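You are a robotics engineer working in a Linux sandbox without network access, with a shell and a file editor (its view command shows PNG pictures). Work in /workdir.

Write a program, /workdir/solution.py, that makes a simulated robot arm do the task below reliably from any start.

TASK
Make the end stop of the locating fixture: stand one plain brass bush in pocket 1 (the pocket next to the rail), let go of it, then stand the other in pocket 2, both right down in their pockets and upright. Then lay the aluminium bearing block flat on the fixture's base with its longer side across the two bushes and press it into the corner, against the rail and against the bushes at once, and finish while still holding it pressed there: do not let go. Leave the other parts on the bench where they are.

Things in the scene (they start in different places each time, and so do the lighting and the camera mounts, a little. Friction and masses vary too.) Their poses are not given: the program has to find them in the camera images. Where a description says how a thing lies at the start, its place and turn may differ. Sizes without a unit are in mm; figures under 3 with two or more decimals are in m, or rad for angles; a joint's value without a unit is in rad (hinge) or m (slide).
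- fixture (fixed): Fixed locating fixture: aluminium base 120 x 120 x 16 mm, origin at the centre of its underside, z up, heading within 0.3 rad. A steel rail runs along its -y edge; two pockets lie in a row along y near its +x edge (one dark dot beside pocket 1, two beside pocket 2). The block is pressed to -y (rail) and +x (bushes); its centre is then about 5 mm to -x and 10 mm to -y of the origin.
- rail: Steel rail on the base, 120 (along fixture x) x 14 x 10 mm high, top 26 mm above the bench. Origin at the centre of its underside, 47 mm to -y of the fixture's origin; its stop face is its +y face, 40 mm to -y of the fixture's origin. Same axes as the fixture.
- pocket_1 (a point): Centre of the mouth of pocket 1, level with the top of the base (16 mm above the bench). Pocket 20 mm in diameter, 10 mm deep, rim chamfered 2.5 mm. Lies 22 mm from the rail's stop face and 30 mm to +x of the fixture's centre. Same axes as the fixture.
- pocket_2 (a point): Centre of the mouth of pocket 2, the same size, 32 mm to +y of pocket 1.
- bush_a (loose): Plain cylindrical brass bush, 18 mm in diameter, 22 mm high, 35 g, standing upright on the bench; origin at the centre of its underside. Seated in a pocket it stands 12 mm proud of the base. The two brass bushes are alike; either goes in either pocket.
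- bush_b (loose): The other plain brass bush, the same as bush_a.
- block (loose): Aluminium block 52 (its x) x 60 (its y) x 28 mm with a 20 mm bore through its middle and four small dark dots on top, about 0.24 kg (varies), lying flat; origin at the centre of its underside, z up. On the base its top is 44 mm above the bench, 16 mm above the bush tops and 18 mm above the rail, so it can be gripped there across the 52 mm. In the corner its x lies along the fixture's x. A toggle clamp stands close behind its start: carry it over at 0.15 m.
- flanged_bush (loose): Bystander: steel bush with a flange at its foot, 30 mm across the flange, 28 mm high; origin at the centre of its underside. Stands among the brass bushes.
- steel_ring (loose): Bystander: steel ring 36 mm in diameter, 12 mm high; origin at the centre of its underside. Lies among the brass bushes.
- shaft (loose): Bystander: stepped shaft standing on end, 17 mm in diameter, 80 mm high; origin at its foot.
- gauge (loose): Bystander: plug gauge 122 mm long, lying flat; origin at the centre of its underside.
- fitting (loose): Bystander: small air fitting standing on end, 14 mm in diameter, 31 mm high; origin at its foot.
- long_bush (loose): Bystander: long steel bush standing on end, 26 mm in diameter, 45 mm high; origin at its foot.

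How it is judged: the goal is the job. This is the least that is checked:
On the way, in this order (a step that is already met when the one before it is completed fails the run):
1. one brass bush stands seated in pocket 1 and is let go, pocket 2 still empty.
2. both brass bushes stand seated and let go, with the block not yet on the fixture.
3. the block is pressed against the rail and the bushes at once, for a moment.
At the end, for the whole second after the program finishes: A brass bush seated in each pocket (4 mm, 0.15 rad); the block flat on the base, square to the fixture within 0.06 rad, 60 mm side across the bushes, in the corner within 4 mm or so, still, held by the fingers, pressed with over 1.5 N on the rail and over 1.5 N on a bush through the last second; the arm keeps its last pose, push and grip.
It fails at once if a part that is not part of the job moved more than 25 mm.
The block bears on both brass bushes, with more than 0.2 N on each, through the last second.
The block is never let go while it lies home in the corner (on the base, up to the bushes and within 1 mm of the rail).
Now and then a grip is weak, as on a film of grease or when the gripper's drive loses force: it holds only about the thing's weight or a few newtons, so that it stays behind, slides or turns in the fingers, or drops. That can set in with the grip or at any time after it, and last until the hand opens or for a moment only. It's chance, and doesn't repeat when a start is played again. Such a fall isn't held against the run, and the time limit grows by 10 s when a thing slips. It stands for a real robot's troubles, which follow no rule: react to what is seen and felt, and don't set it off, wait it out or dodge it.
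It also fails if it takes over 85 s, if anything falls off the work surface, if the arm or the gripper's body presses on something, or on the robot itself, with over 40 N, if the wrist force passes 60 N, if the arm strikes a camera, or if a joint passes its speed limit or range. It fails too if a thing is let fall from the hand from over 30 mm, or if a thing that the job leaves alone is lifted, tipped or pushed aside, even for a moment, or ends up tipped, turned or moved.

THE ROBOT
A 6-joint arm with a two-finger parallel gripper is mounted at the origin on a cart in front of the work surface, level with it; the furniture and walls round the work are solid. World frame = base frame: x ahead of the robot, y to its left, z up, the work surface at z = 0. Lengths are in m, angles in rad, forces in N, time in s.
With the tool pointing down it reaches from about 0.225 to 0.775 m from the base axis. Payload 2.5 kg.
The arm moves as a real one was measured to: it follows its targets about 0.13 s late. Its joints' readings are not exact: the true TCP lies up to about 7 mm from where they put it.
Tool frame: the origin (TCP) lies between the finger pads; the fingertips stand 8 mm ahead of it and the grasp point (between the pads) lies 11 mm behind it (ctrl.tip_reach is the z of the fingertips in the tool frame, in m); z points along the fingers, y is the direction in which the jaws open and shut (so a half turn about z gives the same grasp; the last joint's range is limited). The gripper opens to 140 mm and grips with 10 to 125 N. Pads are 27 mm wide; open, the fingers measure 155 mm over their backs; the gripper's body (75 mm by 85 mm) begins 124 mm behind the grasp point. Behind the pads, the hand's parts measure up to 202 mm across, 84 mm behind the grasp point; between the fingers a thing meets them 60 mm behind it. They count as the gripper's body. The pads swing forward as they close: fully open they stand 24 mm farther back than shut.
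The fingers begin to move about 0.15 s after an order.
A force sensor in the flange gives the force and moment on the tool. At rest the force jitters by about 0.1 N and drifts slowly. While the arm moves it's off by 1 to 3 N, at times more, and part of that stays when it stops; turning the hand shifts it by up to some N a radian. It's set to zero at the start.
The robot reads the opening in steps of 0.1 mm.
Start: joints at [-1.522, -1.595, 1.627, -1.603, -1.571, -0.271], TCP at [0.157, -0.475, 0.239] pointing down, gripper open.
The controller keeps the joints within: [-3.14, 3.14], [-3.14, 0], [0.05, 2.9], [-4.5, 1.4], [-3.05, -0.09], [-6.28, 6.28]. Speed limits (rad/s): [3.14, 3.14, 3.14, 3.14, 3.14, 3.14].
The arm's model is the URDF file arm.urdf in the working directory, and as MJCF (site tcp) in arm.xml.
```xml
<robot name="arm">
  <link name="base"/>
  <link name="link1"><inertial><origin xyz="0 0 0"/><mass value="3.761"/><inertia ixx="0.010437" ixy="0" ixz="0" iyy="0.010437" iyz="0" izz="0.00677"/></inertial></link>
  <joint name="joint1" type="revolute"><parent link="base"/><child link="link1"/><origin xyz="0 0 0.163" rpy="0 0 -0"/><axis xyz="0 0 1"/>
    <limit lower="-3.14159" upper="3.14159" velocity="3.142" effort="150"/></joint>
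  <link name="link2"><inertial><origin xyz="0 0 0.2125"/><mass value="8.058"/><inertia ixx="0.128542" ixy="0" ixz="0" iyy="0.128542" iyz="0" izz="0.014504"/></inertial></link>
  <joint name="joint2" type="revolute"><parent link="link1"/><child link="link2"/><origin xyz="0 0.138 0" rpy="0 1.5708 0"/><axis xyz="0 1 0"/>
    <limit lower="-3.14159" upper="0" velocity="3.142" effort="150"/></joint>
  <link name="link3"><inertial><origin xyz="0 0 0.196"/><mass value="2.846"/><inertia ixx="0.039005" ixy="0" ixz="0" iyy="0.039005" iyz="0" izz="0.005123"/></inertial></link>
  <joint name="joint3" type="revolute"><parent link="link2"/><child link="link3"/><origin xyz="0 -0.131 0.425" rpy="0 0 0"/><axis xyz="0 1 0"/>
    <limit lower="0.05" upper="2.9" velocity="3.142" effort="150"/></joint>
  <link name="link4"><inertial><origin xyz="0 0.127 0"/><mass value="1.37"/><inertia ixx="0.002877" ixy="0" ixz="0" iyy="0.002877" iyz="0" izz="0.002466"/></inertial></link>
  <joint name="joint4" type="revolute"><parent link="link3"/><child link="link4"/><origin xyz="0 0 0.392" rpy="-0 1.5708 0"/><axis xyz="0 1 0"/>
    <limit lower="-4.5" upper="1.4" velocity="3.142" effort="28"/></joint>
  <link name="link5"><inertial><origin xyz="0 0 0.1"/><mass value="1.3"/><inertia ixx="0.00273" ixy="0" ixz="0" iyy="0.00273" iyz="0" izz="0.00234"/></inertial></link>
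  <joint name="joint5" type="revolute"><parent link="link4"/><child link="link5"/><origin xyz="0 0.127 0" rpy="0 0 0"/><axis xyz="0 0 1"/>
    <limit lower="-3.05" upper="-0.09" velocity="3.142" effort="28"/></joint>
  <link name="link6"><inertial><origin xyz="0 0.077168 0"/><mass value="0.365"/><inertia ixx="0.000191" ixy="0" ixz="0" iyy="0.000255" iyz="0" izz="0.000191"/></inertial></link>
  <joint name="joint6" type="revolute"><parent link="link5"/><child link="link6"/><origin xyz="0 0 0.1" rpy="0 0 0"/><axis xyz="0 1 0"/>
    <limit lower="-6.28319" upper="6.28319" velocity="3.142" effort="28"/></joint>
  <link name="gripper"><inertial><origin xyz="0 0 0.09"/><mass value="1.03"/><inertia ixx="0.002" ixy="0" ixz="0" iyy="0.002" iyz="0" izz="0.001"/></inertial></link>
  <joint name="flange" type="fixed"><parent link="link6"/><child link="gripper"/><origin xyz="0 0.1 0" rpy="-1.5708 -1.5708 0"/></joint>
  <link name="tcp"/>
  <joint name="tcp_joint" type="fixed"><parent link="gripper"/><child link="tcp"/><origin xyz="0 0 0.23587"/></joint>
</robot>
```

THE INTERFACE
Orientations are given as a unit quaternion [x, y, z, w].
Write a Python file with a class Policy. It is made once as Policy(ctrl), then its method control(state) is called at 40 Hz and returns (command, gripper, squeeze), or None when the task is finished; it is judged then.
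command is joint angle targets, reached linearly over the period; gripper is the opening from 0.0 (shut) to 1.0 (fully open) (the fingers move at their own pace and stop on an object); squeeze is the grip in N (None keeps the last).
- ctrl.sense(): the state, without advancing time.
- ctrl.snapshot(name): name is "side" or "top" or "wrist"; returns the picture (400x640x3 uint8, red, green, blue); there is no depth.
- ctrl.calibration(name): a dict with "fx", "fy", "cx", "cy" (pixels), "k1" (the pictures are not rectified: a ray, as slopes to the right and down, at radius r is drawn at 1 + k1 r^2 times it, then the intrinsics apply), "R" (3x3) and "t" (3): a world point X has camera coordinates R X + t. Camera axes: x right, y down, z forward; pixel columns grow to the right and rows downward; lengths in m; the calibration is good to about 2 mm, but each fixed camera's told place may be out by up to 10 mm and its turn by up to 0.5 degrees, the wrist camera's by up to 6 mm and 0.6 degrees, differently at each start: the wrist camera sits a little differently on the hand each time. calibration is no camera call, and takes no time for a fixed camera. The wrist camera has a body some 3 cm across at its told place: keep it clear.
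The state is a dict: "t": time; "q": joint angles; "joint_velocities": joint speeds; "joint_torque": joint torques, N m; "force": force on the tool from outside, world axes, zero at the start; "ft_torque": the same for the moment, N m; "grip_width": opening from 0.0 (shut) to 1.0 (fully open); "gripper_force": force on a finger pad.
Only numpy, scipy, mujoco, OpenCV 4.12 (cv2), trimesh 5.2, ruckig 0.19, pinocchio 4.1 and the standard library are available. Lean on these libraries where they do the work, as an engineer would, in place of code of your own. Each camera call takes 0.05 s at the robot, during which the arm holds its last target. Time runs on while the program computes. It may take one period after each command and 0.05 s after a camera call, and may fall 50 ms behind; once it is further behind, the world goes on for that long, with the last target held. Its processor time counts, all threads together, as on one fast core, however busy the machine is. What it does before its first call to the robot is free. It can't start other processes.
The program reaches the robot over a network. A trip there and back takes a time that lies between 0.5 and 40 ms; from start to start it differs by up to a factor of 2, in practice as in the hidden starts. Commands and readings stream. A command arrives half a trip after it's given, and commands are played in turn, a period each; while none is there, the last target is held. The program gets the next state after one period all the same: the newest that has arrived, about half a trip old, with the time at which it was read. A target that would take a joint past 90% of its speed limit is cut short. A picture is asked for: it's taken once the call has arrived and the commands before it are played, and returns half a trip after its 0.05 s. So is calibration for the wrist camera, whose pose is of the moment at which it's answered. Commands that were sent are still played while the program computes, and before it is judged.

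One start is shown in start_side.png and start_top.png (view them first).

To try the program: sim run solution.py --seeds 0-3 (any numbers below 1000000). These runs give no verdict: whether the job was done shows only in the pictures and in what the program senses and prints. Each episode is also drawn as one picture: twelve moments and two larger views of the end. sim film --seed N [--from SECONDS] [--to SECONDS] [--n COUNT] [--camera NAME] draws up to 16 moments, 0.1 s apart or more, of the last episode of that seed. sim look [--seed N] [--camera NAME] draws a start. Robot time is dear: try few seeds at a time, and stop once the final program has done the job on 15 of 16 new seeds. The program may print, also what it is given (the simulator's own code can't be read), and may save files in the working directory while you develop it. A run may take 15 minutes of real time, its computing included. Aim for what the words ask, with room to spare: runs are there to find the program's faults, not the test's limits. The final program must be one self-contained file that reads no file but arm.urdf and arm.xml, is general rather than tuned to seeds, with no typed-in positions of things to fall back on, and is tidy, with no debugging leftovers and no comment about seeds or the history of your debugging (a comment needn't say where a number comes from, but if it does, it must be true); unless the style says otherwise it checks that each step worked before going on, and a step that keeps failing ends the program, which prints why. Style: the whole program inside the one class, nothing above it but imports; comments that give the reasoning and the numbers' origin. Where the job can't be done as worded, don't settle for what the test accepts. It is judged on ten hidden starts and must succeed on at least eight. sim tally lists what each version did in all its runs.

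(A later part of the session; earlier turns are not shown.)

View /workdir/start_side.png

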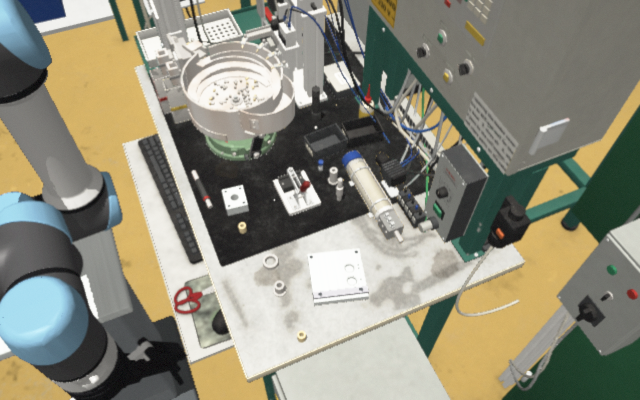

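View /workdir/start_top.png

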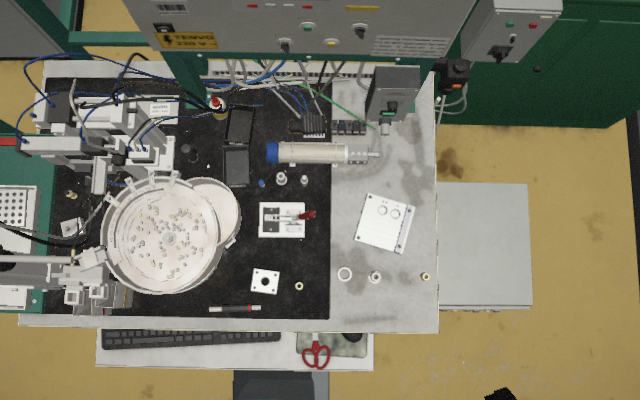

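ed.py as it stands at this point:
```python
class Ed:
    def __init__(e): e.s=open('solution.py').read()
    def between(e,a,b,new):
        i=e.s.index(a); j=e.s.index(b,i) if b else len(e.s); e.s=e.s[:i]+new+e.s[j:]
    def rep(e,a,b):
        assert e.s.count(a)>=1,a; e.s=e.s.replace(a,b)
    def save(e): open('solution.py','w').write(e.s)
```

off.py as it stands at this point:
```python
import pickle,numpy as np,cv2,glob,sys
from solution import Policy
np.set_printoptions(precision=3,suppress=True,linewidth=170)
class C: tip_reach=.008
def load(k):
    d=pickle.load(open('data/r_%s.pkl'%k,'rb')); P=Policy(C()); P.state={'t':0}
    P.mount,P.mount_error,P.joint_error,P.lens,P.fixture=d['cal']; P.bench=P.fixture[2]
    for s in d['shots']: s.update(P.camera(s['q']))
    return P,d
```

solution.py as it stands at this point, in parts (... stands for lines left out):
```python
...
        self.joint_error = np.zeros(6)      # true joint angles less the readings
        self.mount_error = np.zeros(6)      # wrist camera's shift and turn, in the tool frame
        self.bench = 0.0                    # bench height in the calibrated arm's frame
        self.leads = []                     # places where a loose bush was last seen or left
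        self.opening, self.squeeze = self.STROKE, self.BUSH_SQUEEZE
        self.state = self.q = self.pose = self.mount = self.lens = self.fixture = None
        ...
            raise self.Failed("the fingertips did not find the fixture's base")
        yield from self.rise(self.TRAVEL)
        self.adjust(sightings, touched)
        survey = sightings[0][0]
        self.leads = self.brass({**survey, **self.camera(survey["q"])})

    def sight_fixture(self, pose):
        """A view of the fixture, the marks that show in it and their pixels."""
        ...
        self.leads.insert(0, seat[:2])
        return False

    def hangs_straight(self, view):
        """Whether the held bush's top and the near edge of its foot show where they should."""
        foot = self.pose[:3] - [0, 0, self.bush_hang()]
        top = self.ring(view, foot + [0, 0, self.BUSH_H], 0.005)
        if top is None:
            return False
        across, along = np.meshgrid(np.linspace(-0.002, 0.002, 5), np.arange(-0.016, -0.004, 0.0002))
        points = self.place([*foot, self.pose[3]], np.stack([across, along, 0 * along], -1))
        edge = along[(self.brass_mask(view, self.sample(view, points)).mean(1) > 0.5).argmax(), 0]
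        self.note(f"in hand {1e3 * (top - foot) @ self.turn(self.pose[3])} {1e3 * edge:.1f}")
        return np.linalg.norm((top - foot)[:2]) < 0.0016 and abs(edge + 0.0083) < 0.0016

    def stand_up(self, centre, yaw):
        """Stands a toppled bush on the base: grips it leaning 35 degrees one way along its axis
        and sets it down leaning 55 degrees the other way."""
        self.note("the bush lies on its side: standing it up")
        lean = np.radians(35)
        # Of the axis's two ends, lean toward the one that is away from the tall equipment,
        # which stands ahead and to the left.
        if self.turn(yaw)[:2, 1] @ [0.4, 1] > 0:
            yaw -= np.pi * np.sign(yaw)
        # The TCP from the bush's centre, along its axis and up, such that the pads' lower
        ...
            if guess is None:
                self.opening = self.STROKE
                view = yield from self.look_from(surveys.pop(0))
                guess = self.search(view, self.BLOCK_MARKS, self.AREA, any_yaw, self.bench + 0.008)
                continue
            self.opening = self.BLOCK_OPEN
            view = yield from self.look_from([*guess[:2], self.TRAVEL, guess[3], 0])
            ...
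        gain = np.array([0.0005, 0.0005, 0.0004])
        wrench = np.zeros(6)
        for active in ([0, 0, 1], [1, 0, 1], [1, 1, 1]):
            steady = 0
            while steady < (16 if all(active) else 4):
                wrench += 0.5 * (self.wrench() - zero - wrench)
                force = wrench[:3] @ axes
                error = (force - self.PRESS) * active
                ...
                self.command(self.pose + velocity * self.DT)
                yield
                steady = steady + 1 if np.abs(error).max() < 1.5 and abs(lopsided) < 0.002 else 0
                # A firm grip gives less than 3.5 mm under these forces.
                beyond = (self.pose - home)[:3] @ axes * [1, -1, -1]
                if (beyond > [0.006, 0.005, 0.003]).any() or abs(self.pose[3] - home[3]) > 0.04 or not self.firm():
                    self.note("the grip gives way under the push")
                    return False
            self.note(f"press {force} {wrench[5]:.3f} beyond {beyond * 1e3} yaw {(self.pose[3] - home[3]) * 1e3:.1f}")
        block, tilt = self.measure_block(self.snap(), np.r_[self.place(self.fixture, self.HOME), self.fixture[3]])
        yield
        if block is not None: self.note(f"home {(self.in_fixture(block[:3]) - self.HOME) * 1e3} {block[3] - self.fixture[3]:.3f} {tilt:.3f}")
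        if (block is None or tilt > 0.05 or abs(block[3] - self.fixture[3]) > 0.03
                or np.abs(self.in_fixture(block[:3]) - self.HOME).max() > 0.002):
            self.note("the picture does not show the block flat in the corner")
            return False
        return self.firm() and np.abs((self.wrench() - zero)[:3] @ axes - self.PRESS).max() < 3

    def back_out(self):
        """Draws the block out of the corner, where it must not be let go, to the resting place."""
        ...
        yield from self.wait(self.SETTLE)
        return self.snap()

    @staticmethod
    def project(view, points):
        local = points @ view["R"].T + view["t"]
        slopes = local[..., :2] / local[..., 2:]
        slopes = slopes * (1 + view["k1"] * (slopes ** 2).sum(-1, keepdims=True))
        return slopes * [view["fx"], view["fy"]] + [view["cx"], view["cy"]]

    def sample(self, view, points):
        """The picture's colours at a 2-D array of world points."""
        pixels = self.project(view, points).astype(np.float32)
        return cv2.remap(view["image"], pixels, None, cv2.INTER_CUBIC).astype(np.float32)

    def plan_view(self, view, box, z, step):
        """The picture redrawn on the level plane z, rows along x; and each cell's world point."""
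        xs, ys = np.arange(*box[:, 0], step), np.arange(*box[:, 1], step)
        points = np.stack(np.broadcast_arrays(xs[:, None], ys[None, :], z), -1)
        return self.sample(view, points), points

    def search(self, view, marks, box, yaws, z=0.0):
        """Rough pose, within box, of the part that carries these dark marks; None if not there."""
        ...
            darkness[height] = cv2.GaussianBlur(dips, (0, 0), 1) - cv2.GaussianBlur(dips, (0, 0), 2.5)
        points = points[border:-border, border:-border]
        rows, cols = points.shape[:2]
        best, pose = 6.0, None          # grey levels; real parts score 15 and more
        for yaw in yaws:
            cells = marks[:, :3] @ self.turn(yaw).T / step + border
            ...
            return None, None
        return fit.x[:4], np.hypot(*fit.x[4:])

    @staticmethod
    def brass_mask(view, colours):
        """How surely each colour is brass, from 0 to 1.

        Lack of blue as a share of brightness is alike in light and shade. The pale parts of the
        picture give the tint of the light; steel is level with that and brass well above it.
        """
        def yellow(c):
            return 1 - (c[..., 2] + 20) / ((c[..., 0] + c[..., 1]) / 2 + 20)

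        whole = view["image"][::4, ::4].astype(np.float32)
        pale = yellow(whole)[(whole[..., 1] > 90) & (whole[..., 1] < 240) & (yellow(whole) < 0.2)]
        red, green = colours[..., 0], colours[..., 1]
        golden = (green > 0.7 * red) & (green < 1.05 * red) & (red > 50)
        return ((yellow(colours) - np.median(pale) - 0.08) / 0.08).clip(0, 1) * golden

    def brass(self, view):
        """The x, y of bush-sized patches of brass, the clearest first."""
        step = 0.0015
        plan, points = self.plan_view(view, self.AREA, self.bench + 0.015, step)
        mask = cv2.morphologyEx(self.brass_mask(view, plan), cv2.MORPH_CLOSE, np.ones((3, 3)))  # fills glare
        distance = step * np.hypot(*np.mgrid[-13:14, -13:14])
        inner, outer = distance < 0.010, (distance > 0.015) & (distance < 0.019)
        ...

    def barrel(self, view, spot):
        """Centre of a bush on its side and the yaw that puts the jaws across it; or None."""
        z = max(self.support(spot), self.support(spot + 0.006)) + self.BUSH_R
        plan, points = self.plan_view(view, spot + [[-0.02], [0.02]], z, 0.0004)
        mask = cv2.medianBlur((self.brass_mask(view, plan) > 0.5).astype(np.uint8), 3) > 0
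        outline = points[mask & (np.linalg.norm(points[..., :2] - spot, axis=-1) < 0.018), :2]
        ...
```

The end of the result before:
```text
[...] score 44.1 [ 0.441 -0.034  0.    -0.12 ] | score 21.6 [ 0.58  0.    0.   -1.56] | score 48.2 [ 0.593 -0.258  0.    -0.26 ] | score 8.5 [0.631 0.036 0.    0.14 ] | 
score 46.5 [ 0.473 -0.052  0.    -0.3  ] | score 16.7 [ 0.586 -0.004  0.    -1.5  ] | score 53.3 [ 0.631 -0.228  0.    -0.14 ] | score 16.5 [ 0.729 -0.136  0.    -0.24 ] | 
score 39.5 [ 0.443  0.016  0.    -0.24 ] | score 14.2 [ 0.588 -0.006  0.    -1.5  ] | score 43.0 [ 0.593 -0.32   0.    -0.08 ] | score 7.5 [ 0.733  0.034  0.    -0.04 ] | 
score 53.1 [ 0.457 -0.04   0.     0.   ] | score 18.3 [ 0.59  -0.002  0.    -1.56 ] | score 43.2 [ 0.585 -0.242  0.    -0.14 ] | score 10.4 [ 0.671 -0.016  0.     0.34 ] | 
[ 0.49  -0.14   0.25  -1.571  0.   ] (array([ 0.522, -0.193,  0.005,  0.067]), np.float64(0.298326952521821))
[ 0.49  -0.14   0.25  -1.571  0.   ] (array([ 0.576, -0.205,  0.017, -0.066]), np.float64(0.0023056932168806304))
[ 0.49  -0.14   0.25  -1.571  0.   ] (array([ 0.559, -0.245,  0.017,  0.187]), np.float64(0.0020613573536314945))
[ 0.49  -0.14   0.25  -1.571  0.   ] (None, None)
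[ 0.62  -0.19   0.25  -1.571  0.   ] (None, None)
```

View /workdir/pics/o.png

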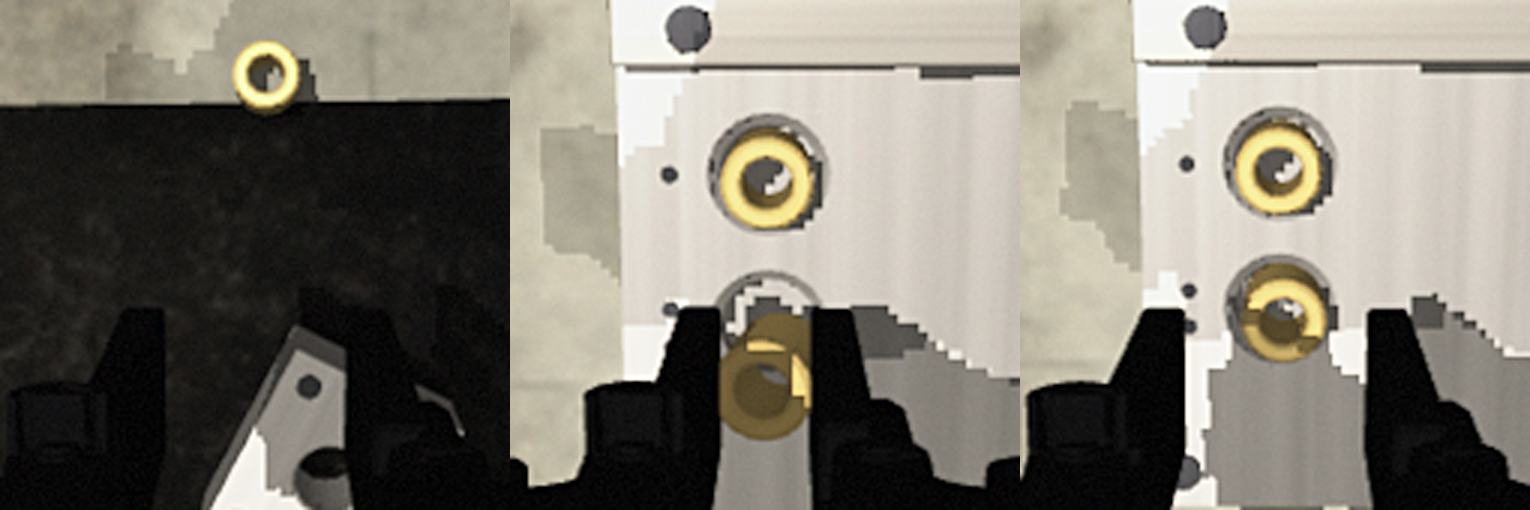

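```bash
cd /workdir; python - <<'E'
from ed import *
import re
e=Ed()
e.between('    def hangs_straight','    def stand_up','''    def hangs_straight(self, view):
        """Whether the held bush's top and foot are both on the tool axis, to about the pocket's play.

        It may have slid, or have stood aslant on the mat's edge, which the soft pads do not right.
        """
        foot = self.pose[:3] - [0, 0, self.bush_hang()]
        top = self.ring(view, foot + [0, 0, self.BUSH_H], 0.005)
        across, along = np.meshgrid(np.linspace(-0.007, 0.007, 57), np.arange(-0.015, -0.003, 0.0002))
        points = self.place([*foot, self.pose[3]], np.stack([across, along, 0 * along], -1))
        mask = self.brass_mask(self.sample(view, points)) > 0.5
        rows = mask.sum(1) > 12
        if top is None or not rows.any():
            return False
        # The foot's rim is the first brass on the camera's side; on straight bushes it was
        # measured 8.6 mm from the axis.
        rim = along[rows.argmax(), 0]
        aside = across[mask & (np.abs(along - rim - 0.001) < 0.0011)].mean()
        return np.linalg.norm((top - foot)[:2]) < 0.0018 and abs(rim + 0.0086) < 0.0014 and abs(aside) < 0.0013

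''')
e.between('    @staticmethod\n    def brass_mask','    def brass(','''    @staticmethod
    def yellowness(colours):
        """Lack of blue as a share of brightness, which is alike in light and shade."""
        return 1 - (colours[..., 2] + 20) / (colours[..., :2].mean(-1) + 20)

    def light_tint(self, view):
        """Yellowness of the pale things in a picture, chiefly the bench, that are not overexposed."""
        colours = view["image"][::4, ::4].astype(np.float32)
        yellow = self.yellowness(colours)
        return float(np.median(yellow[(colours[..., 1] > 90) & (colours[..., 1] < 240) & (yellow < 0.2)]))

    def brass_mask(self, colours):
        """How surely each colour is brass, from 0 to 1; steel has just the tint of the light."""
        red, green = colours[..., 0], colours[..., 1]
        golden = (green > 0.7 * red) & (green < 1.05 * red) & (red > 50)
        return ((self.yellowness(colours) - self.tint - 0.08) / 0.08).clip(0, 1) * golden

''')
e.rep("self.brass_mask(view, plan)","self.brass_mask(plan)")
e.rep("        survey = sightings[0][0]\n","        survey = sightings[0][0]\n        self.tint = self.light_tint(survey)\n")
e.rep("        self.leads = []                     #","        self.tint = 0.0                     # yellowness of the light\n        self.leads = []                     #")
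e.rep("        z = max(self.support(spot), self.support(spot + 0.006)) + self.BUSH_R\n","""        ground = self.support(spot)
        if ground > self.bench:         # lying down it is too long to sink into a pocket
            ground = max(ground, self.fixture[2] + self.BASE_TOP)
        z = ground + self.BUSH_R
""")
e.rep('''                guess = self.search(view, self.BLOCK_MARKS, self.AREA, any_yaw, self.bench + 0.008)
''','''                match = self.search(view, self.BLOCK_MARKS, self.AREA, any_yaw, self.bench + self.BASE_TOP / 2)
                guess, _ = self.measure_block(view, match)      # rules out chance matches
''')
e.rep("# grey levels; real parts score 15 and more","# grey levels; real parts were seen to score 30 and more")
e.rep("best, pose = 6.0, None ","best, pose = 10.0, None")
e.rep('''            steady = 0
            while steady < (16 if all(active) else 4):
''','''            steady, deadline = 0, self.state["t"] + 5
            while steady < (16 if all(active) else 4):      # periods; 0.4 s at the end
''')
e.rep('''                # A firm grip gives less than 3.5 mm under these forces.
''','''                # With a firm grip the target ends at most 2.6 mm beyond the corner.
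''')
e.rep('''                    self.note("the grip gives way under the push")
                    return False
''','''                    self.note("the grip gives way under the push")
                    return False
                if self.state["t"] > deadline:
                    self.note("the pressing forces do not settle")
                    return False
''')
e.rep('''        return self.firm() and np.abs((self.wrench() - zero)[:3] @ axes - self.PRESS).max() < 3
''','''        if not self.firm() or np.abs((self.wrench() - zero)[:3] @ axes - self.PRESS).max() > 3:
            self.note("the push does not last")
            return False
        return True
''')
e.s=re.sub(r'.*self\.note\(f"(block|held|press|home) .*\n','',e.s)
e.save()
E
python - <<'E'
from off import *
src=open('solution.py').read().replace("        return np.linalg.norm((top - foot)[:2])","        print('%.1f %.1f %.1f'%(1e3*np.linalg.norm((top - foot)[:2]),rim*1e3,aside*1e3),end=' ');return np.linalg.norm((top - foot)[:2])"); ns={}; exec(src,ns)
for f in sorted(glob.glob('data/r_*')):
    k=f[7:-4]; P,d=load(k); P.__class__=ns['Policy']; P.tint=P.light_tint(d['shots'][0]); print(k,'%.2f'%P.tint,len(P.brass(d['shots'][0])),end=' | ')
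    T=np.array([l[0]['t'] for l in d['log']])
    for v in d['shots']:
        l=d['log'][max(np.searchsorted(T,v['time'])-1,0)]
        if l[2]==0 and 12<l[0]['grip_width']*140<19: P.pose=v['pose']; print(P.hangs_straight(v),end=' | ')
    print()
E
cat solution.py
```

```text
10201 0.09 2 | 0.5 -8.6 -0.0 True | 1.0 -8.8 -0.1 True | 
10377 0.11 2 | 0.6 -8.8 -0.1 True | 0.7 -8.6 -2.3 False | 
10714 0.05 2 | 0.8 -8.6 -0.2 True | 0.8 -8.6 -0.2 True | 
10977 0.09 2 | 0.4 -8.4 -0.3 True | 0.6 -8.6 -0.4 True | 
11073 0.07 2 | 0.2 -8.0 0.0 True | 0.8 -8.8 -0.0 True | 
11220 0.05 2 | 0.3 -8.2 -0.1 True | 0.0 -8.0 -0.1 True | 
11493 0.07 2 | 0.5 -8.6 0.0 True | 0.8 -8.8 -0.1 True | 
12150 0.06 2 | 1.3 -9.2 -0.2 True | 1.1 -9.0 -0.2 True | 
12539 0.10 2 | 2.9 -10.6 -0.2 False | 1.0 -9.0 0.1 True | 1.0 -9.2 -2.0 False | 
13099 0.05 2 | 0.8 -8.8 -0.0 True | 0.8 -8.8 0.1 True | 
13353 0.15 2 | 0.8 -9.2 -0.1 True | 0.8 -9.2 -0.1 True | 
7230 0.06 2 | 0.3 -8.6 0.1 True | 0.2 -8.4 0.1 True | 
7553 0.06 2 | 0.7 -8.8 -0.2 True | 0.6 -8.4 -0.1 True | 
8177 0.07 2 | 0.3 -8.4 0.1 True | 0.6 -8.6 0.0 True | 
8309 0.08 2 | 0.8 -8.8 -0.1 True | 0.6 -8.6 -0.1 True | 
8520 0.10 2 | 0.5 -8.6 0.1 True | 0.8 -9.0 0.0 True | 
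9038 0.14 2 | 0.8 -8.8 -0.1 True | 0.2 -8.2 0.0 True | 
9225 0.05 2 | 1.3 -9.2 -0.1 True | 0.8 -8.8 -0.0 True | 
9633 0.13 2 | 0.0 -8.2 -0.0 True | 0.6 -8.6 -0.2 True | 
9969 0.08 2 | 0.8 -9.0 0.1 True | 1.0 -9.0 0.1 True | 
import cv2
import mujoco
import numpy as np
from ruckig import InputParameter, Ruckig, Trajectory
from scipy.optimize import least_squares
from scipy.spatial.transform import Rotation


class Policy:
    """Seats two brass bushes in the fixture, then holds the block pressed into the corner.

    The top camera only finds the fixture and the block roughly. The pockets leave 1 mm of play
    while the told poses of the arm and the wrist camera are each out by several mm, so both are
    first calibrated on the fixture. Parts are then measured with the wrist camera and every
    contact is made by feel. The job is a generator that yields once per control period.

    A hand pose is [x, y, z, yaw, lean]. At yaw 0 the jaws open along world x and the wrist camera
    is on the -y side; lean turns the hand about the jaws' direction. A part's pose is
    [x, y, z, yaw] of the centre of its underside. Units are m, rad, N and s.
    """

    class Failed(Exception):
        """A step that keeps failing; it ends the program."""

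    DT = 0.025
    STROKE = 0.140
    SETTLE = 0.3                    # the arm follows 0.13 s late and is still after twice that
    TRIES = 6
    JOINTS = np.array([[-3.14, 3.14], [-3.14, 0], [0.05, 2.9], [-4.5, 1.4], [-3.05, -0.09], [-6.28, 6.28]])

    # Sizes from the task's description; places are in the fixture's frame.
    BASE_TOP, BASE_HALF, POCKET_DEPTH = 0.016, 0.060, 0.010
    POCKETS = np.array([[0.030, -0.018, 0.006], [0.030, 0.014, 0.006]])     # their floors
    BUSH_R, BUSH_H = 0.009, 0.022
    BLOCK_W, BLOCK_H = 0.052, 0.028
    PAD_HALF = 0.0135
    # The block's place in the corner, with the bushes pushed 1 mm to the pockets' far walls.
    HOME = np.array([-0.004, -0.010, 0.016])
    # Where a part is set down to be gripped anew; a block there is 12 mm off rail and bushes.
    REST = np.array([-0.016, 0.002, 0.016])

    # Dark round marks as x, y, z, radius, and the bush's bore: measured in wrist pictures.
    FIXTURE_MARKS = 1e-3 * np.array([[52, 52, 16, 4.3], [-52, 52, 16, 4.3], [45, -47, 26, 4.4],
                                     [-45, -47, 26, 4.4], [50, -18, 16, 1.7], [50, 10, 16, 1.7],
                                     [50, 18, 16, 1.7]])
    BLOCK_MARKS = 1e-3 * np.array([[18, 22, 28, 3.3], [-18, 22, 28, 3.3], [18, -22, 28, 3.3],
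                                   [-18, -22, 28, 3.3]])
    BORE_R = 0.0053
    # The part of the bench that is searched (least and greatest x, y); the floor beyond is yellow.
    AREA = np.array([[0.335, -0.390], [0.740, 0.110]])
    # Touches on the mat and the bare bench lay 0.4 to 2.9 mm below the fixture's underside.
    BENCH_BELOW = 0.0016

    # Fingertip heights above a part's underside. They leave 3.5 mm over the base when a bush is
    # seated (10 mm deep) and over the bushes (12 mm proud) when the block lies on the base.
    BUSH_GRIP, BLOCK_GRIP = 0.0135, 0.0155
    BUSH_OPEN, BLOCK_OPEN = 0.032, 0.066        # 7 mm to spare on either side
    BUSH_SQUEEZE, BLOCK_SQUEEZE = 25.0, 80.0
    BUSH_CARRY = 0.040              # underside; the tallest parts on the way are 28 mm high
    BLOCK_CARRY = 0.150             # underside; over the toggle clamp
    TRAVEL = 0.155                  # TCP of the empty hand; the clamp's handle is about 0.13 high
    # Force on the block from bushes, rail and base, in the fixture's axes. Sliding along the
    # bushes was measured at under 2 N, so most of the 9 N is the rail's.
    PRESS = np.array([-12.0, 9.0, 4.0])

    def __init__(self, ctrl):
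        self.ctrl = ctrl
        self.model = mujoco.MjModel.from_xml_path("arm.xml")
        self.data = mujoco.MjData(self.model)
        self.joint_error = np.zeros(6)      # true joint angles less the readings
        self.mount_error = np.zeros(6)      # wrist camera's shift and turn, in the tool frame
        self.bench = 0.0                    # bench height in the calibrated arm's frame
        self.tint = 0.0                     # yellowness of the light
        self.leads = []                     # places where a loose bush was last seen or left
        self.opening, self.squeeze = self.STROKE, self.BUSH_SQUEEZE
        self.state = self.q = self.pose = self.mount = self.lens = self.fixture = None
        self.program = self.job()

    def control(self, state):
        self.state = state
        try:
            next(self.program)
        except StopIteration:
            return None
        except self.Failed as why:
            print(f"Stopped at {state['t']:.1f} s: {why}")
            return None
        return self.q, self.opening / self.STROKE, self.squeeze

    def note(self, text):
        print(f"{self.state['t']:5.1f} s  {text}")

    # ---------------------------------------------------------------- the job

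    def job(self):
        self.q = self.state["q"].copy()
        self.pose = self.pose_at(self.q)
        block = self.find_roughly()
        yield from self.calibrate()
        for pocket in range(2):
            yield from self.fill_pocket(pocket)
        yield from self.fit_block(block)

    def find_roughly(self):
        """Finds the fixture in the top picture, and returns the block's pose in it."""
        self.lens = told = self.ctrl.calibration("wrist")
        p, R = self.tool(self.q)
        self.mount = R.T @ (-told["R"].T @ told["t"] - p), R.T @ told["R"].T
        view = dict(self.ctrl.calibration("top"), image=self.ctrl.snapshot("top"))
        self.fixture = self.search(view, self.FIXTURE_MARKS[:4], self.AREA, np.arange(-0.36, 0.37, 0.02))
        block = self.search(view, self.BLOCK_MARKS, self.AREA, np.arange(-1.56, 1.57, 0.06))
        if self.fixture is None or block is None:
            raise self.Failed("the top picture does not show both the fixture and the block")
        return block

    def calibrate(self):
        """Three views of the fixture and one touch on its base fix the arm's and camera's errors.

        Turning the hand between views shows where the camera sits beside the tool axis, changing
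        the height shows how it is aimed, and the touch shows how far it is above the fingertips.
        """
        x, y, _, yaw = self.fixture
        sightings = []
        for pose in (self.survey_pose(y), [x + 0.01, y, self.TRAVEL, yaw - 1.4, 0], [x, y + 0.01, 0.07, yaw, 0]):
            sightings.append((yield from self.sight_fixture(np.array(pose))))
        self.opening = 0.0
        self.adjust(sightings)

        # 9 mm covers the 7 mm by which the arm may be out.
        spot = self.place(self.fixture, [-0.010, 0.010, self.BASE_TOP + self.ctrl.tip_reach])
        yield from self.move([*spot[:2], spot[2] + 0.009, self.fixture[3], 0], speed=0.15)
        touched = yield from self.feel_down(0.020)
        if touched is None:
            raise self.Failed("the fingertips did not find the fixture's base")
        yield from self.rise(self.TRAVEL)
        self.adjust(sightings, touched)
        survey = sightings[0][0]
        self.tint = self.light_tint(survey)
        self.leads = self.brass({**survey, **self.camera(survey["q"])})

    def sight_fixture(self, pose):
        """A view of the fixture, the marks that show in it and their pixels."""
        for shift in (0, 0.02, -0.02):      # stepping aside moves the hand's shadow
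            view = yield from self.look_from(pose + [shift, 0, 0, 0, 0])
            seen = self.search(view, self.FIXTURE_MARKS[:4], self.fixture[:2] + [[-0.035], [0.035]],
                               self.fixture[3] + np.arange(-0.08, 0.09, 0.01))
            if seen is not None:
                marks, pixels = self.sight(view, self.FIXTURE_MARKS, seen)
                if len(marks) >= 4:
                    return view, marks, pixels
        raise self.Failed("the wrist camera does not see the fixture's marks")

    def adjust(self, sightings, touched=None):
        """Fits mount error, joint errors and the fixture's pose to the marks seen and the touch."""
        # Spreads expected from the description; 3 mrad a joint makes a few mm at the TCP.
        spread = np.r_[[0.004] * 3, [0.007] * 3, [0.003] * 6]

        def misfit(x):
            self.mount_error, self.joint_error, self.fixture = x[:6], x[6:12], x[12:]
            terms = [x[:12] / spread, [x[14] / 0.002]]
            for view, marks, pixels in sightings:       # marks are found to about 0.15 pixel
                expected = self.project(self.camera(view["q"]), self.place(x[12:], marks))
                terms.append((expected - pixels).ravel() / 0.15)
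            if touched is not None:
                tips = self.tool(touched)[0][2] - self.ctrl.tip_reach
                terms.append([(tips - x[14] - self.BASE_TOP) / 0.0001])
            return np.concatenate(terms)

        start = np.r_[self.mount_error, self.joint_error, self.fixture]
        fit = least_squares(misfit, start, x_scale=0.001, loss="soft_l1", f_scale=2, ftol=1e-4)
        if np.median(np.abs(misfit(fit.x))) > 2:
            raise self.Failed("the views of the fixture do not agree")
        self.bench = self.fixture[2] - self.BENCH_BELOW
        self.pose = self.pose_at(self.q)

    def survey_pose(self, y, ahead=0.0):
        """A view with its long side along the bench, from the near edge of the area onward.

        From this height the picture reaches back to 0.16 behind the TCP.
        """
        return [self.AREA[0, 0] + 0.155 + ahead, y, 0.25, -np.pi / 2, 0]

    def in_fixture(self, point):
        return (point - self.fixture[:3]) @ self.turn(self.fixture[3])

    def over_fixture(self, place, height):
        """The hand pose, square to the fixture, with the TCP this high above a place on it."""
        return np.r_[self.place(self.fixture, place + [0, 0, height]), self.fixture[3], 0]

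    def support(self, spot):
        """Height of what a bush at this x, y stands on: bench, base, rail or a pocket's floor."""
        local = self.in_fixture(np.r_[spot, 0])[:2]
        if np.abs(local).max() > self.BASE_HALF:
            return self.bench
        if np.linalg.norm(self.POCKETS[:, :2] - local, axis=1).min() < 0.0025:
            return self.fixture[2] + self.POCKETS[0, 2]
        on_rail = abs(local[1] + 0.047) < 0.007
        return self.fixture[2] + self.BASE_TOP + 0.010 * on_rail

    # ---------------------------------------------------------------- bushes

    def fill_pocket(self, pocket):
        """Each try starts by looking, so it goes on from wherever the last one left the bush."""
        for _ in range(self.TRIES):
            view, spot = yield from self.find_bush(pocket)
            seated = self.seated(view, pocket)
            if not seated:
                top = self.ring(view, np.r_[spot, self.support(spot) + self.BUSH_H], 0.006)
                lying = self.barrel(view, spot) if top is None else None
                if lying is not None:
                    yield from self.stand_up(*lying)
                elif (yield from self.pick_bush(view, spot if top is None else top[:2])):
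                    seated = yield from self.insert_bush(pocket)
            if seated:
                self.note(f"a bush is seated in pocket {pocket + 1}")
                return
        raise self.Failed(f"could not seat a bush in pocket {pocket + 1}")

    def seated(self, view, pocket):
        """A seated, upright bush has its top within the pocket's 1 mm of play; 0.6 mm for error."""
        expected = self.place(self.fixture, self.POCKETS[pocket] + [0, 0, self.BUSH_H])
        top = self.ring(view, expected, 0.005)
        return (top is not None and np.linalg.norm(top - expected) < 0.0016
                and any(np.linalg.norm(spot - top[:2]) < 0.008 for spot in self.brass(view)))

    def find_bush(self, pocket):
        """Finds a bush that is not in a pocket filled before; returns a close view and its x, y."""
        pockets = self.place(self.fixture, self.POCKETS)[:, :2]

        def loose(view, near):
            spots = [s for s in self.brass(view) if all(np.linalg.norm(s - p) > 0.013 for p in pockets[:pocket])]
            return sorted(spots, key=lambda s: np.linalg.norm(s - near))

        surveys = [self.survey_pose(self.fixture[1]), self.survey_pose(self.fixture[1], 0.13),
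                   self.survey_pose(self.AREA[:, 1].mean())]
        yield from self.rise(self.TRAVEL)
        while self.leads or surveys:
            if not self.leads:
                self.opening = self.STROKE
                self.leads = loose((yield from self.look_from(surveys.pop(0))), pockets[pocket])
                continue
            # The camera is 70 mm to one side of the TCP. Seen from nearly straight above, an
            # error in the bush's height does not shift it.
            lead, yaw = self.leads.pop(0), self.fixture[3]
            self.opening = self.BUSH_OPEN
            view = yield from self.look_from([*(lead + 0.045 * self.turn(yaw)[:2, 1]), self.TRAVEL, yaw, 0])
            spots = loose(view, lead)
            if spots and np.linalg.norm(spots[0] - lead) < 0.03:
                return view, spots[0]
        raise self.Failed("no loose brass bush can be seen")

    def free_yaw(self, view, foot):
        """The hand's turn that sets the fingers down on the plainest ground beside a bush."""
        across, along = np.meshgrid(np.linspace(0.015, 0.033, 13), np.linspace(-0.018, 0.018, 25))
        costs = {}
        for turn in (0, -np.pi / 4, np.pi / 4, -np.pi / 2):
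            yaw, cost = self.fixture[3] + turn, 0.012 * bool(turn)
            for side in (-1, 1):
                points = self.place([*foot, yaw], np.stack([side * across, along, 0 * along + self.BUSH_GRIP], -1))
                edges = np.hypot(*np.gradient(np.log(self.sample(view, points).mean(-1) + 60)))
                local = self.in_fixture(points)
                in_base = (np.abs(local[..., :2]).max(-1) < self.BASE_HALF) & (local[..., 2] < self.BASE_TOP + 0.001)
< truncated lines 283-573 >
...x[:, 0], step), np.arange(*box[:, 1], step)
        points = np.stack(np.broadcast_arrays(xs[:, None], ys[None, :], z), -1)
        return self.sample(view, points), points

    def search(self, view, marks, box, yaws, z=0.0):
        """Rough pose, within box, of the part that carries these dark marks; None if not there."""
        step, border = 0.002, 45        # the border, in cells, holds the farthest mark
        darkness = {}
        for height in set(marks[:, 2]):
            plan, points = self.plan_view(view, box + step * border * np.array([[-1], [1]]), z + height, step)
            grey = plan.mean(-1)
            dips = cv2.morphologyEx(grey, cv2.MORPH_BLACKHAT, cv2.getStructuringElement(cv2.MORPH_ELLIPSE, (7, 7)))
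            darkness[height] = cv2.GaussianBlur(dips, (0, 0), 1) - cv2.GaussianBlur(dips, (0, 0), 2.5)
        points = points[border:-border, border:-border]
        rows, cols = points.shape[:2]
        best, pose = 10.0, None         # grey levels; real parts were seen to score 30 and more
        for yaw in yaws:
            cells = marks[:, :3] @ self.turn(yaw).T / step + border
            each = np.array([cv2.getRectSubPix(darkness[h], (cols, rows), (c[1] + (cols - 1) / 2, c[0] + (rows - 1) / 2))
                             for c, h in zip(cells, marks[:, 2])])
            score = each.min(0) + 0.3 * each.mean(0)
            if score.max() > best:
                best = score.max()
                pose = np.r_[points.reshape(-1, 3)[score.argmax(), :2], z, yaw]
        return pose

    def circle(self, view, centre, radius, span=0.004):
        """Centre of a dark level disc within span of where it is expected; or None.

        Brightness is taken as a logarithm, so that an edge counts the same in light and shade.
        """
        step = 0.0004
        half = round((radius + 0.0015) / step)
        plan, points = self.plan_view(view, centre[:2] + (span + half * step) * np.array([[-1], [1]]), centre[2], step)
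        beyond = step * np.hypot(*np.mgrid[-half:half + 1, -half:half + 1]) - radius
        inner, outer = (beyond > -0.0015) & (beyond < 0), (beyond > 0) & (beyond < 0.0015)
        score = cv2.filter2D(np.log(plan.mean(-1) + 60), -1, outer / outer.sum() - inner / inner.sum())
        centre = points[half:-half, half:-half].reshape(-1, 3)[score[half:-half, half:-half].argmax()]

        # Refine on the rim, leaving out the rays on which a shadow's edge or a finger gets in.
        angles = np.linspace(0, 2 * np.pi, 32, endpoint=False)
        rays = np.c_[np.cos(angles), np.sin(angles), 0 * angles]
        terms = np.c_[rays[:, :2], np.ones(len(rays))]
        radii = radius + np.linspace(-0.0013, 0.0013, 21)
        for _ in range(2):
            grey = self.sample(view, centre + rays[:, None] * radii[:, None]).mean(-1)
            rise = np.diff(np.log(grey + 60), axis=1).clip(0)
            weight = (rise - 0.5 * rise.max(1, keepdims=True)).clip(0) + 1e-9
            edge = weight @ (radii[1:] + radii[:-1]) / 2 / weight.sum(1)
            good = clear = rise.sum(1) > 0.12
            for limit in (0.0008, 0.0004, 0.0004):
                if good.sum() < 22:
                    return None
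                fit = np.linalg.lstsq(terms[good], edge[good], rcond=None)[0]
                good = clear & (np.abs(terms @ fit - edge) < limit)
            centre = centre + [fit[0], fit[1], 0]
        return centre if abs(fit[2] - radius) < 0.0006 else None

    def sight(self, view, marks, pose):
        """Those of a part's marks that show near their places at this pose, and their pixels."""
        found = [self.circle(view, centre, radius)
                 for centre, radius in zip(self.place(pose, marks[:, :3]), marks[:, 3])]
        seen = [k for k, centre in enumerate(found) if centre is not None]
        return marks[seen, :3], np.array([self.project(view, found[k]) for k in seen])

    def measure_block(self, view, guess):
        """The block's pose, taken from its top face, and its tilt; None, None if not seen."""
        if guess is None:
            return None, None
        marks, pixels = self.sight(view, self.BLOCK_MARKS, guess)
        if len(marks) < 3:
            return None, None
        top = np.array([0, 0, self.BLOCK_H])

        def misfit(x):
            tilted = (marks - top) @ cv2.Rodrigues(np.r_[x[4:], 0])[0].T + top
            # Three marks leave the tilt ill defined, so it is drawn gently toward level.
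            return np.r_[(self.project(view, self.place(x, tilted)) - pixels).ravel(), x[4:] * 2]

        fit = least_squares(misfit, np.r_[guess, 0, 0], x_scale=[0.001] * 3 + [0.02] * 3, method="lm")
        if np.abs(fit.fun[:-2]).max() > 1.0:
            return None, None
        return fit.x[:4], np.hypot(*fit.x[4:])

    @staticmethod
    def yellowness(colours):
        """Lack of blue as a share of brightness, which is alike in light and shade."""
        return 1 - (colours[..., 2] + 20) / (colours[..., :2].mean(-1) + 20)

    def light_tint(self, view):
        """Yellowness of the pale things in a picture, chiefly the bench, that are not overexposed."""
        colours = view["image"][::4, ::4].astype(np.float32)
        yellow = self.yellowness(colours)
        return float(np.median(yellow[(colours[..., 1] > 90) & (colours[..., 1] < 240) & (yellow < 0.2)]))

    def brass_mask(self, colours):
        """How surely each colour is brass, from 0 to 1; steel has just the tint of the light."""
        red, green = colours[..., 0], colours[..., 1]
        golden = (green > 0.7 * red) & (green < 1.05 * red) & (red > 50)
        return ((self.yellowness(colours) - self.tint - 0.08) / 0.08).clip(0, 1) * golden

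    def brass(self, view):
        """The x, y of bush-sized patches of brass, the clearest first."""
        step = 0.0015
        plan, points = self.plan_view(view, self.AREA, self.bench + 0.015, step)
        mask = cv2.morphologyEx(self.brass_mask(plan), cv2.MORPH_CLOSE, np.ones((3, 3)))  # fills glare
        distance = step * np.hypot(*np.mgrid[-13:14, -13:14])
        inner, outer = distance < 0.010, (distance > 0.015) & (distance < 0.019)
        kernel = inner / inner.sum() - 2 * outer / outer.sum()
        score = cv2.filter2D(mask, -1, kernel, borderType=cv2.BORDER_CONSTANT)
        spots = []
        while score.max() > 0.3:        # a bush fills over half the disc, a yellow edge a fifth
            spots.append(points.reshape(-1, 3)[score.argmax(), :2])
            score[np.linalg.norm(points[..., :2] - spots[-1], axis=-1) < 0.017] = 0
        return spots

    def barrel(self, view, spot):
        """Centre of a bush on its side and the yaw that puts the jaws across it; or None."""
        ground = self.support(spot)
        if ground > self.bench:         # lying down it is too long to sink into a pocket
            ground = max(ground, self.fixture[2] + self.BASE_TOP)
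        z = ground + self.BUSH_R
        plan, points = self.plan_view(view, spot + [[-0.02], [0.02]], z, 0.0004)
        mask = cv2.medianBlur((self.brass_mask(plan) > 0.5).astype(np.uint8), 3) > 0
        outline = points[mask & (np.linalg.norm(points[..., :2] - spot, axis=-1) < 0.018), :2]
        if len(outline) < 100:
            return None
        centre, (a, b), degrees = cv2.minAreaRect(outline.astype(np.float32))
        if abs(min(a, b) - 2 * self.BUSH_R) > 0.003 or abs(max(a, b) - self.BUSH_H) > 0.004:
            return None
        return np.r_[centre, z], np.radians(degrees - 90 * (a > b))

    def ring(self, view, top, span):
        """Centre of an upright bush's top face within span of the given point; or None."""
        step, half = 0.00025, 42
        plan, points = self.plan_view(view, top[:2] + (span + half * step) * np.array([[-1], [1]]), top[2], step)
        plan = cv2.GaussianBlur(np.log(plan + 40), (0, 0), 1.2)
        gx, gy = np.gradient(plan, axis=(0, 1))
        # Edge directions, each edge counting about the same however strong it is.
        xx, xy, yy = (gx * gx).sum(-1), (gx * gy).sum(-1), (gy * gy).sum(-1)
        norm = np.sqrt(xx + yy + 1e-9) * (np.sqrt(xx + yy) + 0.05)
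        u, v = np.mgrid[-half:half + 1, -half:half + 1] * step
        r, angle = np.hypot(u, v), np.arctan2(v, u)
        rims = sum(np.exp(-0.5 * ((r - radius) / 0.0003) ** 2) for radius in (self.BUSH_R, self.BORE_R))
        rims /= rims.sum()
        score = (cv2.filter2D((xx - yy) / norm, -1, rims * np.cos(2 * angle))
                 + cv2.filter2D(2 * xy / norm, -1, rims * np.sin(2 * angle)))[half:-half, half:-half]
        return points[half:-half, half:-half].reshape(-1, 3)[score.argmax()] if score.max() > 0.3 else None

    # ---------------------------------------------------------------- moving and feeling

    @staticmethod
    def turn(yaw):
        c, s = np.cos(yaw), np.sin(yaw)
        return np.array([[c, -s, 0], [s, c, 0], [0, 0, 1]])

    def place(self, pose, points):
        """World positions of points given in a part's frame."""
        return points @ self.turn(pose[3]).T + pose[:3]

    def tool(self, q):
        """The TCP's position and axes at joint readings q."""
        self.data.qpos[:] = q + self.joint_error
        mujoco.mj_kinematics(self.model, self.data)
        return self.data.site_xpos[0].copy(), self.data.site_xmat[0].reshape(3, 3).copy()

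    def hand_axes(self, yaw, lean):
        down = np.array([[0, -1, 0], [-1, 0, 0], [0, 0, -1]])
        return Rotation.from_euler("ZX", [yaw, lean]).as_matrix() @ down

    def pose_at(self, q):
        p, R = self.tool(q)
        return np.r_[p, np.arctan2(-R[1, 1], -R[0, 1]), np.arctan2(-R[2, 0], -R[2, 2])]

    def reach(self, opening):
        """How far the fingertips stand ahead of the TCP. They swing on an arc, 24 mm back when
        fully open; taking the links as 100 mm long puts its start 0.049 rad before the crest."""
        return self.ctrl.tip_reach - 0.1 * (1 - np.sqrt(1 - (opening / 0.2 - 0.049) ** 2))

    def command(self, pose):
        """Sets the joint targets for a hand pose: Newton steps from the last targets."""
        self.pose = np.array(pose, float)
        axes, q, jacobian = self.hand_axes(*self.pose[3:]), self.q.copy(), np.zeros((6, 6))
        for _ in range(8):
            p, R = self.tool(q)
            error = np.r_[self.pose[:3] - p, Rotation.from_matrix(axes @ R.T).as_rotvec()]
            if np.abs(error).max() < 1e-6 and (np.abs(q - self.JOINTS.mean(1)) < np.ptp(self.JOINTS, axis=1) / 2).all():
                self.q = q
                return
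            mujoco.mj_comPos(self.model, self.data)
            mujoco.mj_jacSite(self.model, self.data, jacobian[:3], jacobian[3:], 0)
            q += np.linalg.solve(jacobian, error)
        raise self.Failed("a pose is out of the arm's reach")

    def move(self, goal, via=None, speed=0.5, accel=1.8):
        """Jerk-limited move from rest to rest: straight, or a parabola that is drawn toward via."""
        start, goal = self.pose, np.array(goal, float)
        via = (start + goal) / 2 if via is None else via
        # The most that position, yaw and lean change per unit of the path's parameter.
        legs = 2 * np.abs([via - start, goal - via])
        size = np.r_[np.linalg.norm(legs[:, :3], axis=1).max(), legs[:, 3:].max(0)].clip(1e-4)
        plan, path = InputParameter(1), Trajectory(1)
        plan.current_position, plan.target_position = [0.0], [1.0]
        plan.max_velocity = [min([speed, 1.6, 1.0] / size)]
        plan.max_acceleration = [min([accel, 6.0, 3.0] / size)]
        plan.max_jerk = [12 * plan.max_acceleration[0]]
        Ruckig(1).calculate(plan, path)
        for k in range(int(np.ceil(path.duration / self.DT))):
            s = path.at_time(min((k + 1) * self.DT, path.duration))[0][0]
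            self.command((1 - s) ** 2 * start + 2 * s * (1 - s) * via + s ** 2 * goal)
            yield

    def rise(self, z, **limits):
        if self.pose[2] < z - 1e-4:
            yield from self.move(np.r_[self.pose[:2], z, self.pose[3:]], **limits)

    def wait(self, seconds):
        for _ in range(round(seconds / self.DT)):
            yield

    def wrench(self):
        return np.r_[self.state["force"], self.state["ft_torque"]]

    def rest_wrench(self):
        """The sensor's reading with the arm at rest; its zero shifts with every move."""
        yield from self.wait(self.SETTLE - 0.05)
        readings = []
        for _ in range(5):
            yield
            readings.append(self.wrench())
        return np.mean(readings, axis=0)

    def feel_down(self, depth, speed=0.010):
        """Lowers the hand until it meets something; returns the joint readings there, or None.

        The arm gives about 14 N/mm and lags 0.15 s, so 10 mm/s keeps the touch under 20 N.
        """
        zero = yield from self.rest_wrench()
        end = self.pose[2] - depth
        for _ in range(round((depth / speed + 0.2) / self.DT)):
            self.command(np.r_[self.pose[:2], max(self.pose[2] - speed * self.DT, end), self.pose[3:]])
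            yield
            if (self.wrench() - zero)[2] > 3.5:
                touched = self.state["q"].copy()
                self.command(np.r_[self.pose[:2], self.tool(touched)[0][2], self.pose[3:]])
                yield from self.wait(0.1)
                return touched
        return None

    def holds(self, size):
        """Whether the fingers are on a part of this size; the soft pads read up to 5 mm less."""
        return -0.008 < self.state["grip_width"] * self.STROKE - size < 0.003

    def firm(self):
        return self.state["gripper_force"] > 0.5 * self.squeeze

    def take(self, grip, overlap, size, squeeze):
        """Lowers the open fingers round a part, by feel from its top on, and grips it."""
        above = grip + [0, 0, overlap + 0.002, 0, 0]
        yield from self.move(above + [0, 0, 0.03, 0, 0], via=np.r_[grip[:2], self.pose[2], grip[3:]])
        yield from self.move(above, speed=0.2)
        yield from self.feel_down(overlap + 0.002, speed=0.02)
        if self.pose[2] > grip[2] + 0.002:
            self.note("something is in the fingers' way")
            return False
        return (yield from self.close(size, squeeze))

    def put_back(self, grip):
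        """Lowers a held part to where it was taken; it may hang a pad's overlap lower by now."""
        if self.pose[2] > grip[2] + 0.014:
            yield from self.move(grip + [0, 0, 0.014, 0, 0], speed=0.25, accel=1.0)
        yield from self.feel_down(0.014, speed=0.015)

    def close(self, size, squeeze):
        """Shuts the fingers; tells whether they grip something of this size firmly."""
        self.opening, self.squeeze = 0.0, squeeze
        yield from self.wait(0.5)
        if self.holds(size) and self.firm():
            return True
        self.note("the grip is not firm")
        return False

    def release(self, opening):
        self.opening = opening
        yield from self.wait(0.35)
```

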